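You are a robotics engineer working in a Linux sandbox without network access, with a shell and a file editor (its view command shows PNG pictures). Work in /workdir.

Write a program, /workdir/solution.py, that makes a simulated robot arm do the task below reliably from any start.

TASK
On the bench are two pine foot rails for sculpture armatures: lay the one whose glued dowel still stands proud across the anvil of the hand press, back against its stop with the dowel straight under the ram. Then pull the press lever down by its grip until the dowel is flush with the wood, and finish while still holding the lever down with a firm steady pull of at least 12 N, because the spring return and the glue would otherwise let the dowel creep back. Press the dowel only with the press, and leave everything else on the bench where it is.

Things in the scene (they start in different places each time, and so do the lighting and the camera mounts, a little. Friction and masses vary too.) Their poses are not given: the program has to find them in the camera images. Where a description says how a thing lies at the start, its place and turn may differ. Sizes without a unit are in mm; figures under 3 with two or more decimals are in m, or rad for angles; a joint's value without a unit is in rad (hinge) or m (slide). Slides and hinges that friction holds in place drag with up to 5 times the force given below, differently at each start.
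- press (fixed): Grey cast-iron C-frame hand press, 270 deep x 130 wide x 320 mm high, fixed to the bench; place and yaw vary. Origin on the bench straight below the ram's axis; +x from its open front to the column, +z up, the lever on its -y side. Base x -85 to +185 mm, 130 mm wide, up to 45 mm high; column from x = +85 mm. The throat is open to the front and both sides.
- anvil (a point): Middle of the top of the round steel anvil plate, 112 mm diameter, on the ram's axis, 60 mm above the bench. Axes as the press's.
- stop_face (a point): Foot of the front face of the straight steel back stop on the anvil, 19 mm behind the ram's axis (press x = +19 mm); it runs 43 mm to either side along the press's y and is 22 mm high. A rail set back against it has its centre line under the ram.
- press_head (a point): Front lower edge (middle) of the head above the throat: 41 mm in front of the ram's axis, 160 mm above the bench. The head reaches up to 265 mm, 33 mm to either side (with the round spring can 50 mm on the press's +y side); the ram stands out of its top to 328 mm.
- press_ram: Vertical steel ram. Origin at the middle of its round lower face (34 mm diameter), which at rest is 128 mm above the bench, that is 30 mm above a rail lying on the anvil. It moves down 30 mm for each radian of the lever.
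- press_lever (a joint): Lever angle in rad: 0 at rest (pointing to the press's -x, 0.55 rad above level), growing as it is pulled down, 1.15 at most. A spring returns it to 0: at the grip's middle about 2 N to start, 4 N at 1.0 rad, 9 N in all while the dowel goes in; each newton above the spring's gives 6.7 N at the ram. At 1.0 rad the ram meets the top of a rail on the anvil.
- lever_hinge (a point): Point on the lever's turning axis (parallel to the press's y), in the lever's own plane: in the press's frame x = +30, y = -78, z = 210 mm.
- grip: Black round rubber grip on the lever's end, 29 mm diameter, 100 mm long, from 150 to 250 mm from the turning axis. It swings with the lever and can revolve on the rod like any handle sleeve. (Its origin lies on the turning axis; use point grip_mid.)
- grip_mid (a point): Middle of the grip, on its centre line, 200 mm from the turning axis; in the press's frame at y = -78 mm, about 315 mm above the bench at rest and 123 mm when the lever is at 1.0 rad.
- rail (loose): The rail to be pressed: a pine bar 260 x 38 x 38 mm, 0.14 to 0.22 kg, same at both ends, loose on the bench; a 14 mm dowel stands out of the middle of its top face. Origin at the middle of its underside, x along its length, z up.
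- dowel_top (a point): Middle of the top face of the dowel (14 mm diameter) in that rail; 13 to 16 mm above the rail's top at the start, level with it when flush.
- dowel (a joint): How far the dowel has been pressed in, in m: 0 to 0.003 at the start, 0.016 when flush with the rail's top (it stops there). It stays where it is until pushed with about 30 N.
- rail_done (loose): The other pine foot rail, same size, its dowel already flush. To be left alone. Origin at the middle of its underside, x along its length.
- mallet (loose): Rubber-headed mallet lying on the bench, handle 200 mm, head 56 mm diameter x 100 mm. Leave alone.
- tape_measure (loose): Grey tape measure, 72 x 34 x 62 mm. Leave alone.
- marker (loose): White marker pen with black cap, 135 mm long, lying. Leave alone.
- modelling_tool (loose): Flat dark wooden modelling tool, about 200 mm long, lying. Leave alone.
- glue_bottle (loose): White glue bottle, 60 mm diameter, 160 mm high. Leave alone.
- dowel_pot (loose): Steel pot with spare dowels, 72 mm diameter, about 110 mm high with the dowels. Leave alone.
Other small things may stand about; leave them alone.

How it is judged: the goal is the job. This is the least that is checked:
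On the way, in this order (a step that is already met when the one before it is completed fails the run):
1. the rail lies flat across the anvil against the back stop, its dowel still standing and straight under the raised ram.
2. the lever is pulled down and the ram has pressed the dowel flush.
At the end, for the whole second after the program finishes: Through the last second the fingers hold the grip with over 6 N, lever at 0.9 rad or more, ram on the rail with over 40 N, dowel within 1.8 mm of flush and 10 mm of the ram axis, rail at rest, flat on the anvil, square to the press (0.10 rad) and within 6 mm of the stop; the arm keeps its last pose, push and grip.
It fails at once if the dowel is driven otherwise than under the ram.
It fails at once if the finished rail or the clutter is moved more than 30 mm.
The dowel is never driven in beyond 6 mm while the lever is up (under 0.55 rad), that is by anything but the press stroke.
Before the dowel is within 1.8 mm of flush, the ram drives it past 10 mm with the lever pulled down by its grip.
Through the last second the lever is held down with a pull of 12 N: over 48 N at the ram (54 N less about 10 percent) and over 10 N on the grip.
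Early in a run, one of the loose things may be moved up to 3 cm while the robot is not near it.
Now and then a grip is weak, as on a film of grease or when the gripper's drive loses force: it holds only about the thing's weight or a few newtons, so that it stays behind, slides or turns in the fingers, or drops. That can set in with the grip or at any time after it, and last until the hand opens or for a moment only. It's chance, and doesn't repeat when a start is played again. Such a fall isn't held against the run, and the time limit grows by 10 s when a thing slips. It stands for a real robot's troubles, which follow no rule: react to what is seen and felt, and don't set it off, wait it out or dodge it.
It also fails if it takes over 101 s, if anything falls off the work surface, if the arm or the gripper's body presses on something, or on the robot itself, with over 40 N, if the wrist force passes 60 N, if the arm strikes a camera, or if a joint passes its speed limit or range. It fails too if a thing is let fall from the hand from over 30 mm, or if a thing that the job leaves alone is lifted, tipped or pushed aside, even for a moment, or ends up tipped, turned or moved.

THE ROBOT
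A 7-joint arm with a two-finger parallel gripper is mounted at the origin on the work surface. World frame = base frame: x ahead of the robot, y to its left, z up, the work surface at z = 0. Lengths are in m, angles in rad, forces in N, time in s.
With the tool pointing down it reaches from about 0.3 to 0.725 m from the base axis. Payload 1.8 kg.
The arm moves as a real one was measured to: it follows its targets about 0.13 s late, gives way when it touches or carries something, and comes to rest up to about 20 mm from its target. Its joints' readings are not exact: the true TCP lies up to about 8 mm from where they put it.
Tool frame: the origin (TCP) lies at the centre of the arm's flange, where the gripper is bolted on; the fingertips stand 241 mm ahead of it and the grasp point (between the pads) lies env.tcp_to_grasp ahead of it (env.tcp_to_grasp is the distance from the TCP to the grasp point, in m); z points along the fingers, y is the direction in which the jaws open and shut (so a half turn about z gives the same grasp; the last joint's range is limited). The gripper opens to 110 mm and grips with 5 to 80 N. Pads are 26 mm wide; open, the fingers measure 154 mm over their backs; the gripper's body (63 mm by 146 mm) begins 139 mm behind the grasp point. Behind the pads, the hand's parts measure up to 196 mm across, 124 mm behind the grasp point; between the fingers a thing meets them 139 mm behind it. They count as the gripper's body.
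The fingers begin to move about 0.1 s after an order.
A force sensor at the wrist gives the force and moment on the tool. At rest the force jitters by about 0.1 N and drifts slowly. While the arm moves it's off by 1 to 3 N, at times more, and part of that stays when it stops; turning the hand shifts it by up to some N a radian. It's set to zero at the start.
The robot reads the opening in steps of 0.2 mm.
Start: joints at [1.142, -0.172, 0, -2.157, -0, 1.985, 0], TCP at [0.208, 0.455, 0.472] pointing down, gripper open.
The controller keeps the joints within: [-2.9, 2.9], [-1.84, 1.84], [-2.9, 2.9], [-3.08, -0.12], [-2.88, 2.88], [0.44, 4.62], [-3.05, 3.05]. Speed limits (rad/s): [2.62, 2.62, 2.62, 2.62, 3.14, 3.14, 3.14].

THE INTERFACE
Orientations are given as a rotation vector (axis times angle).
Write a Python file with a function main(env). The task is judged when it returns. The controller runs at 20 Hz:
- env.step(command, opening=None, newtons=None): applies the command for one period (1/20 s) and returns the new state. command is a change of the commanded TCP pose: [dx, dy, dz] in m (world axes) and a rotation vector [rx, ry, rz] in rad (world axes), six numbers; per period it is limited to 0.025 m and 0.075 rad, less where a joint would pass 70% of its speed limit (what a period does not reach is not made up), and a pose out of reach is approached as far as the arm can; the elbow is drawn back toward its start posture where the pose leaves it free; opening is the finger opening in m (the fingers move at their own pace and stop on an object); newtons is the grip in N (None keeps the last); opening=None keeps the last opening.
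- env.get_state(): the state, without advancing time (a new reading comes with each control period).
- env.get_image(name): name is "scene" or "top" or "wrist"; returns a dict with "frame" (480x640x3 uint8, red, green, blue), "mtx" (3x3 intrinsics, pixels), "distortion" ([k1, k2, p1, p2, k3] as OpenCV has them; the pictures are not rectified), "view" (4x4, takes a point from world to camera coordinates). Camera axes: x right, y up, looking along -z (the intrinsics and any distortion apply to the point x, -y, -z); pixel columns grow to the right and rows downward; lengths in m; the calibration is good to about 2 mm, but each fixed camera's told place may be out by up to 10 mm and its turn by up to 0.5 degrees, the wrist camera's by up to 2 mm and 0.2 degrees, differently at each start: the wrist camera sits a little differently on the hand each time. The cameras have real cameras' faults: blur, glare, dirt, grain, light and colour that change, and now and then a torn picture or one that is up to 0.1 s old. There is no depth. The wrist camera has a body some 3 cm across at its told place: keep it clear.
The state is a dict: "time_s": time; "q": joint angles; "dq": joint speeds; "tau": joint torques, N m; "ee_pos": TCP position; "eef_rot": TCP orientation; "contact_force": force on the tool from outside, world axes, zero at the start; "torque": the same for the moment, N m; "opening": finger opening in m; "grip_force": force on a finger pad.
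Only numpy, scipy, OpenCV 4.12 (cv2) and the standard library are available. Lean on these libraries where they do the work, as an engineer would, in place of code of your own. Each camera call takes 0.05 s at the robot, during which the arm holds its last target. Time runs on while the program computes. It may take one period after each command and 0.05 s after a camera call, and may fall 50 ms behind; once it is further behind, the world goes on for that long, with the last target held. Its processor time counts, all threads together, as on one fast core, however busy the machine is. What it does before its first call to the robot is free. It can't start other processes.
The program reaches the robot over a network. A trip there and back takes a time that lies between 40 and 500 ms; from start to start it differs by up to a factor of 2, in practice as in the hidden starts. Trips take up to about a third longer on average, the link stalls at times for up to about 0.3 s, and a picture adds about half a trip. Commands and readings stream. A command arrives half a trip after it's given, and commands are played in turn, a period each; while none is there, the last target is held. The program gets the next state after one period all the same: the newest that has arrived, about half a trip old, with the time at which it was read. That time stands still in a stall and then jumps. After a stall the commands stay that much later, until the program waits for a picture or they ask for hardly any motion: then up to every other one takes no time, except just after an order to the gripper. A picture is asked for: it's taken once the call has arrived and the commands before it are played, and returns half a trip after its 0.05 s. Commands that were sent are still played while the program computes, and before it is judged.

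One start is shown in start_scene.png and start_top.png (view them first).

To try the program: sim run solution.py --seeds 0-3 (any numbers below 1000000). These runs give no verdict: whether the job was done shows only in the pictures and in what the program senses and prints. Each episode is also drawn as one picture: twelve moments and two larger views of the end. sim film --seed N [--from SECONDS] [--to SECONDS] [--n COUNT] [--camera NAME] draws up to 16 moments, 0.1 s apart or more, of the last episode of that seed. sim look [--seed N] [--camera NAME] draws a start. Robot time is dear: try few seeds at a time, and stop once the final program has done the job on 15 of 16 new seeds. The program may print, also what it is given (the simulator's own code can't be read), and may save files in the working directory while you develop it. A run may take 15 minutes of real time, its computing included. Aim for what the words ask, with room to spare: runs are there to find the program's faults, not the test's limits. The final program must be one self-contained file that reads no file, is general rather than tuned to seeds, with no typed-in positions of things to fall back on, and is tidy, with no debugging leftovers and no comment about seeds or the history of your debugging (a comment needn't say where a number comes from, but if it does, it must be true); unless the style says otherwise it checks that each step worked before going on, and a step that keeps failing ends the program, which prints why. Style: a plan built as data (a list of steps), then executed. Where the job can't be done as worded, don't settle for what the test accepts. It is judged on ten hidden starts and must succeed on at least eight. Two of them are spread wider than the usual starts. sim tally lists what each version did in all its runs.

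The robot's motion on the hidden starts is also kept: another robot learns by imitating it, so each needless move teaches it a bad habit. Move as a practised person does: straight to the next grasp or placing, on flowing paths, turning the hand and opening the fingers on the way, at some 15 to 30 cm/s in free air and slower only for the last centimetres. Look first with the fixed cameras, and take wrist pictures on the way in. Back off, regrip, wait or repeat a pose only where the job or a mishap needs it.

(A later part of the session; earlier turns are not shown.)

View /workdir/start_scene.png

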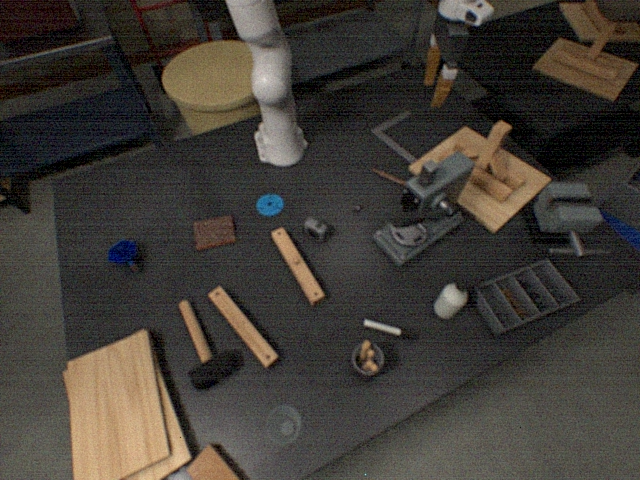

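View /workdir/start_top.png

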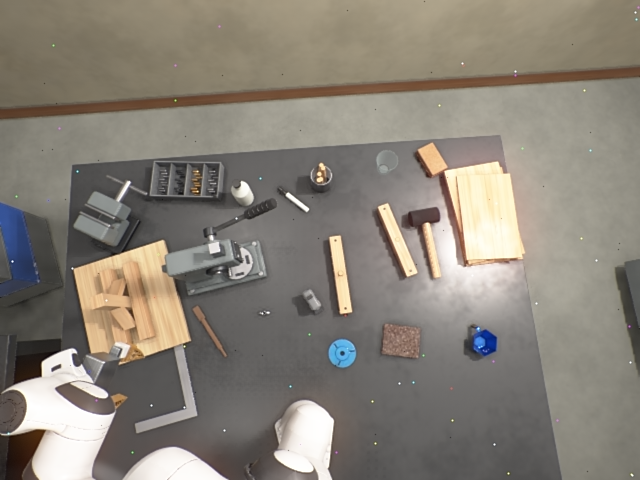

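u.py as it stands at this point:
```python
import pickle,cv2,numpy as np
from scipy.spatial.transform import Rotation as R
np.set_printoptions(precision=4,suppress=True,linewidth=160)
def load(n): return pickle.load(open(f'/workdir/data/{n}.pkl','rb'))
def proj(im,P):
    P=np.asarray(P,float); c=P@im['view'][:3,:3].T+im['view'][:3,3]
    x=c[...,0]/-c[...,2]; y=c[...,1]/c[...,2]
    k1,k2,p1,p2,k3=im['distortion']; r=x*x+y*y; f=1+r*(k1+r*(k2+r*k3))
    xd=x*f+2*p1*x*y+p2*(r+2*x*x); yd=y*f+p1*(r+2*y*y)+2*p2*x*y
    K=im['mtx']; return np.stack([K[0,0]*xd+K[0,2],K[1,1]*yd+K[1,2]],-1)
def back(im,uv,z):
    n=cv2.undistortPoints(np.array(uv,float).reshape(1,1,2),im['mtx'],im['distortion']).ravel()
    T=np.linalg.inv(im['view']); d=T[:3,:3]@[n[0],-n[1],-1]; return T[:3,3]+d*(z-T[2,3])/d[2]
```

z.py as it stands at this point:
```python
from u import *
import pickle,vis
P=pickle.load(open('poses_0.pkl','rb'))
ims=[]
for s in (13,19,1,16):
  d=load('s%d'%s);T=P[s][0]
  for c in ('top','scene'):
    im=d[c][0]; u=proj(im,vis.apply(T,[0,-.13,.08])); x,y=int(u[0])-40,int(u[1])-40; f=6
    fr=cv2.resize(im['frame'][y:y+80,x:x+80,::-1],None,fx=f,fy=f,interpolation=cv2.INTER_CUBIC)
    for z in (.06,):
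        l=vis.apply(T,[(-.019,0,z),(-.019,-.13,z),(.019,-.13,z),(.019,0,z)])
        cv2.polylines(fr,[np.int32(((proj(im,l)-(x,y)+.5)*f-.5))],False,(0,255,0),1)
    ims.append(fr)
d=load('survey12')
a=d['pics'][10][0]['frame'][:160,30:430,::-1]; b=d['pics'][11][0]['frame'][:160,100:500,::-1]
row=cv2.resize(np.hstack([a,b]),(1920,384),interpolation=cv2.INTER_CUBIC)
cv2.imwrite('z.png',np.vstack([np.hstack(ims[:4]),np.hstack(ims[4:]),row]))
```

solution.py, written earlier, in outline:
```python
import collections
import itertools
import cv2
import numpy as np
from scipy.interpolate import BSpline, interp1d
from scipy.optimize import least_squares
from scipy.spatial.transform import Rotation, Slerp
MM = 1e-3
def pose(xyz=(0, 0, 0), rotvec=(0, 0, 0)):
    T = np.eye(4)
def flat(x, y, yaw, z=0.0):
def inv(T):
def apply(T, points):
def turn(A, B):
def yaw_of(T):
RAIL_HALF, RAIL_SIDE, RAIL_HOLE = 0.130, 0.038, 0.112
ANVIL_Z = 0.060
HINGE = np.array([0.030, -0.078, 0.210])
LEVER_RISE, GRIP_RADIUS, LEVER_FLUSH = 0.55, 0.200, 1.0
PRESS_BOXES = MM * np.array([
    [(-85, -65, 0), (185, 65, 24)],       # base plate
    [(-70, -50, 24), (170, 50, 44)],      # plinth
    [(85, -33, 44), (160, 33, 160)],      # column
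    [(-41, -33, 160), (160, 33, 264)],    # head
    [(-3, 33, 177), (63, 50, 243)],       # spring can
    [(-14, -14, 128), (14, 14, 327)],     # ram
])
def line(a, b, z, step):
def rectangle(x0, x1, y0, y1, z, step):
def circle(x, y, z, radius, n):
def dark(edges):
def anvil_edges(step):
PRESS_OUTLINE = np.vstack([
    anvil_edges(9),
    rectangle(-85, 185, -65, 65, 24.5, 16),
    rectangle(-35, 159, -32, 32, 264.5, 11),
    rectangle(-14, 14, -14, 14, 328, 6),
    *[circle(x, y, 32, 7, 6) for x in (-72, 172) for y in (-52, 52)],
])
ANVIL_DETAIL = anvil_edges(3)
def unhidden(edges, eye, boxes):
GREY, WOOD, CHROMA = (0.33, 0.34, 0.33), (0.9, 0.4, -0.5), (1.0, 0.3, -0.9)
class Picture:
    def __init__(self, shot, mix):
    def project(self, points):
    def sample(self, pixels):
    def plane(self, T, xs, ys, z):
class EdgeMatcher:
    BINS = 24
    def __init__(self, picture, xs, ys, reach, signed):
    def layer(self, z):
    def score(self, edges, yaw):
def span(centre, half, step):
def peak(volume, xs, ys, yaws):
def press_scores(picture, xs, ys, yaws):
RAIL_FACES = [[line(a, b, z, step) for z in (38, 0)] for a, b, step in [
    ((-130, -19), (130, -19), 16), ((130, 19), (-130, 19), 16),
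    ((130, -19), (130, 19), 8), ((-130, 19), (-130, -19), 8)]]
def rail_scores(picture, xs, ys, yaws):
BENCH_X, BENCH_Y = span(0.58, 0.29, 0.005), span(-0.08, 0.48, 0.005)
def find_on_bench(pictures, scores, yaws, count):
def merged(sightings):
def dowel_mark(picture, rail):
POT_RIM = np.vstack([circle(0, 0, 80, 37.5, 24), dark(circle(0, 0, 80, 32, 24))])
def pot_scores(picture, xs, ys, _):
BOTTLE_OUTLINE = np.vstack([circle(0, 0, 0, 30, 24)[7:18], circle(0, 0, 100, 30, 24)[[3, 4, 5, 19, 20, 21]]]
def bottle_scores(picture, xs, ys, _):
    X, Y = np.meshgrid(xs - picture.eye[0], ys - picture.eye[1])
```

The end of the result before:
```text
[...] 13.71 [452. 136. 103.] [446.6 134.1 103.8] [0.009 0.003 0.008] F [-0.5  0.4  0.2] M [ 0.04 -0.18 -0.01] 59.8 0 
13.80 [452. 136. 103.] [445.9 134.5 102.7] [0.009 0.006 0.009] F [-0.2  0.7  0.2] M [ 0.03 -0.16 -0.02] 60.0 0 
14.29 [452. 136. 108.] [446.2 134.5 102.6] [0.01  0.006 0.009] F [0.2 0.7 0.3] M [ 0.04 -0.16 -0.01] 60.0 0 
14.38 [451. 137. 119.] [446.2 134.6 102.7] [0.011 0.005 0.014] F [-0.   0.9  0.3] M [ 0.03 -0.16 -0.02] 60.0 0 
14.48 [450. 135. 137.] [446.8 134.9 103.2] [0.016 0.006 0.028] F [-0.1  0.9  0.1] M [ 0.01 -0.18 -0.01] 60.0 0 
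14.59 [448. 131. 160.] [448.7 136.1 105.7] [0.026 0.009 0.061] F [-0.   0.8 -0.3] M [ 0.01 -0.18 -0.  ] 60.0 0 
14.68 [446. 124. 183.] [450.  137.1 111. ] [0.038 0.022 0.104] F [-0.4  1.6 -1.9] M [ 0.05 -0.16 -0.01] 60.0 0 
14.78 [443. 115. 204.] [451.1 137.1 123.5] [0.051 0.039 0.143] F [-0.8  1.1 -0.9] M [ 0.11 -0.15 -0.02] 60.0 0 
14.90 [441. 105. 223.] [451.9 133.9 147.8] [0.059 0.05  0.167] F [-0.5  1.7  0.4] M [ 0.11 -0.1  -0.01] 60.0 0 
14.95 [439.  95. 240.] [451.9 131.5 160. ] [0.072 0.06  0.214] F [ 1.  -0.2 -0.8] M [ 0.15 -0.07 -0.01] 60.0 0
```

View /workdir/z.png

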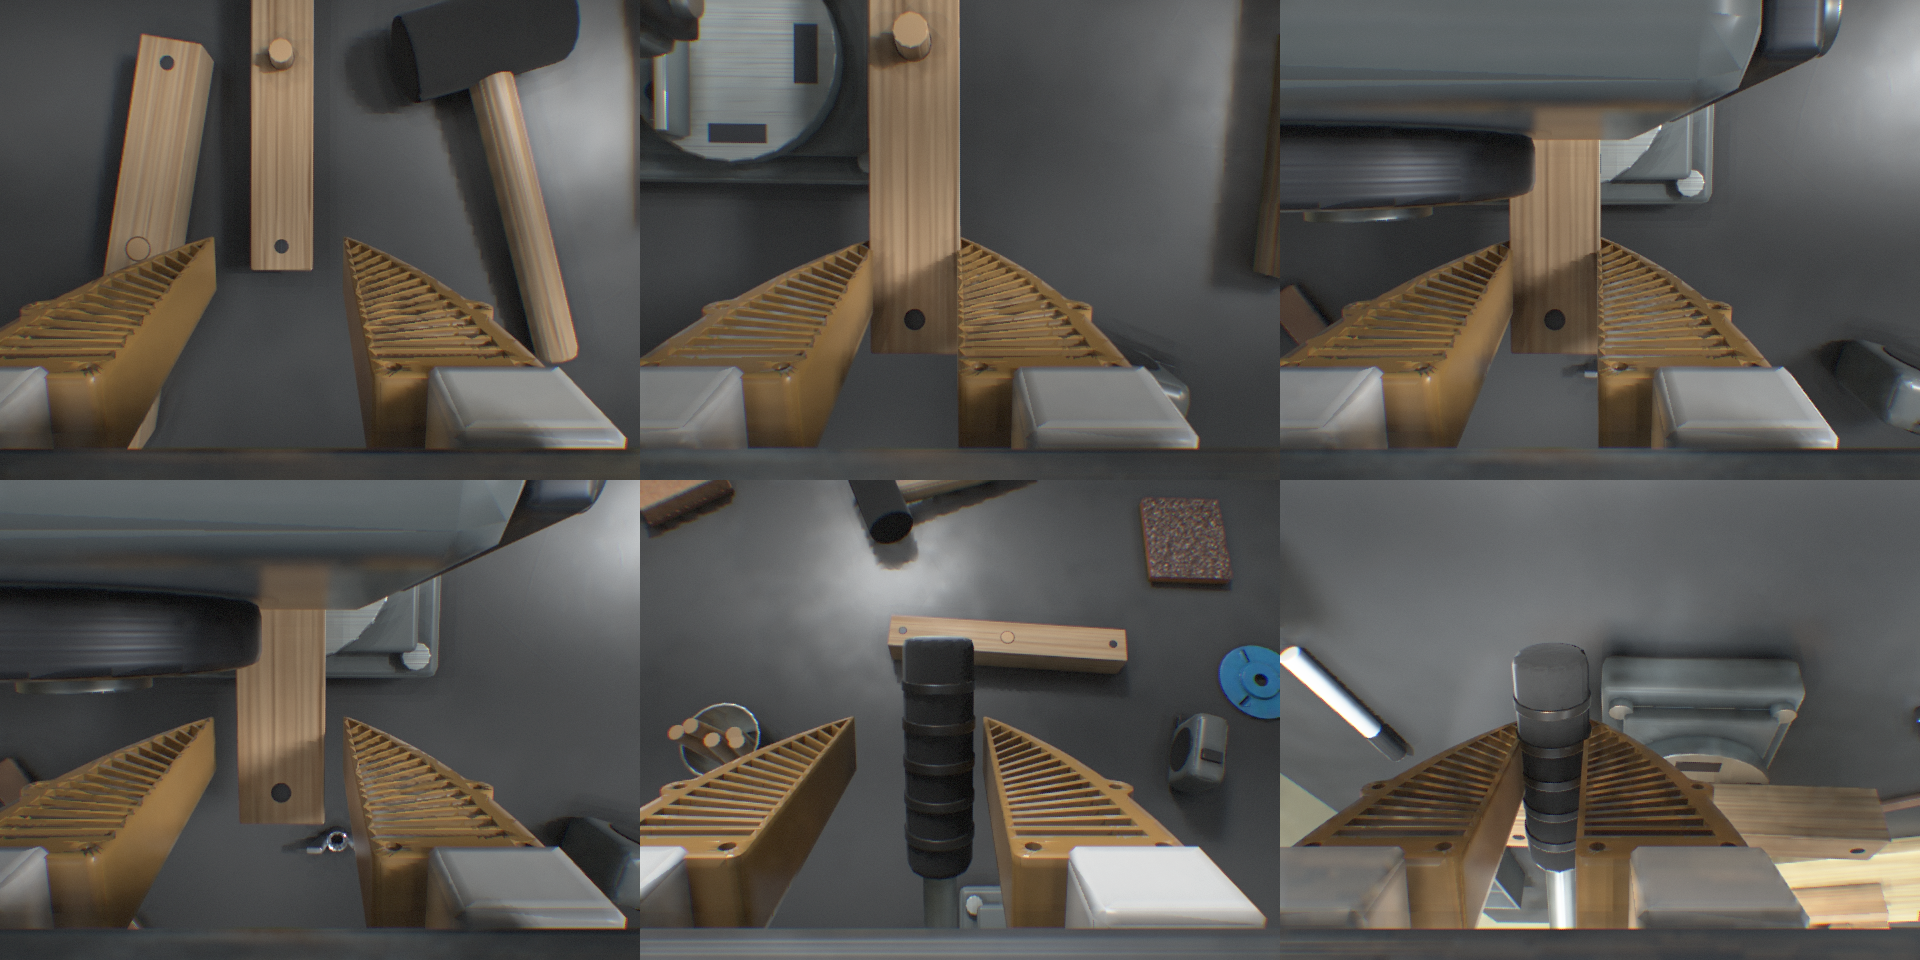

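```bash
cd /workdir; cat > z.py <<'E'
from u import *
import solution as S
d=load('a12'); W=[p for p in d['pics'] if p[0]=='wrist']
for k,(l,r),rows in ((0,(251,313),range(10,270,32)),(1,(229,320),range(10,350,28))):
    fr=W[k][1]['frame'].astype('f4')
    print(k, R.from_rotvec(W[k][2]['eef_rot']).apply([0,0,1]), np.linalg.inv(W[k][1]['view'])[:3,2:].T)
    for v in rows:
        o=[]
        for ch in range(3):
            p=fr[v-4:v+5,:,ch].mean(0); g=np.gradient(p); e=[]
            for x,sg in ((l,1),(r,-1)):
                w=sg*g[x-5:x+6]; i=np.clip(np.argmax(w),1,9); e.append(x-5+i+.5*(w[i-1]-w[i+1])/(w[i-1]-2*w[i]+w[i+1]))
            o+=[e[0],e[1],e[1]-e[0]]
        print(v,np.round(o,1))
a=W[1][1]['frame'][0:380,190:360,::-1]; b=W[0][1]['frame'][0:380,190:360,::-1]
cv2.imwrite('z.png',cv2.resize(np.hstack([b,a]),None,fx=3.5,fy=3.5,interpolation=cv2.INTER_CUBIC))
E
python3 z.py
```

View /workdir/z.png

```text
0 [ 0.1833 -0.0172 -0.9829] [[ 0.0281  0.002   0.9996]
 [ 0.5175 -0.3337  0.3449]]
10 [250.9 313.3  62.4 251.3 313.5  62.2 251.8 313.8  62. ]
42 [250.9 313.2  62.3 251.2 313.3  62.1 251.6 313.7  62.1]
74 [250.7 313.1  62.4 251.  313.2  62.2 251.3 313.4  62.1]
106 [250.7 313.   62.4 250.9 313.   62.1 251.1 313.1  62. ]
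138 [250.7 313.   62.2 251.  312.9  61.9 251.3 312.9  61.6]
170 [250.7 312.9  62.2 250.9 312.7  61.8 251.1 312.7  61.5]
202 [250.6 312.8  62.2 250.8 312.7  61.8 251.  312.6  61.6]
234 [250.5 312.7  62.2 250.8 312.5  61.7 250.9 312.4  61.5]
266 [250.7 312.1  61.4 250.9 312.   61.2 251.  312.1  61.1]
1 [ 0.1788 -0.029  -0.9835] [[ 0.0326 -0.0039  0.9995]
 [ 0.4463  0.0122  0.3194]]
10 [228.9 319.1  90.2 229.4 319.1  89.7 229.8 319.2  89.4]
38 [228.7 319.2  90.5 229.4 319.3  90.  229.9 319.7  89.8]
66 [228.5 319.3  90.8 229.  319.6  90.6 229.7 319.9  90.2]
94 [227.8 319.4  91.5 228.5 319.6  91.  229.2 319.8  90.7]
122 [228.4 319.4  91.  228.8 319.7  90.9 229.2 319.9  90.7]
150 [228.9 319.5  90.6 229.4 319.7  90.4 229.8 319.9  90.1]
178 [228.9 319.5  90.6 229.5 319.8  90.3 229.9 319.9  90.1]
206 [229.  319.6  90.6 229.6 319.8  90.2 230.  319.9  90. ]
234 [229.1 319.9  90.8 229.8 320.   90.2 230.1 320.   89.9]
262 [225.1 321.3  96.2 226.1 321.5  95.3 232.5 321.7  89.2]
290 [231.9 322.6  90.7 232.3 322.4  90.  223.2 322.3  99.1]
318 [233.6 323.4  89.8 227.  323.6  96.6 227.6 318.   90.4]
346 [232.3 325.1  92.8 231.7 325.   93.3 221.  317.6  96.6]
```

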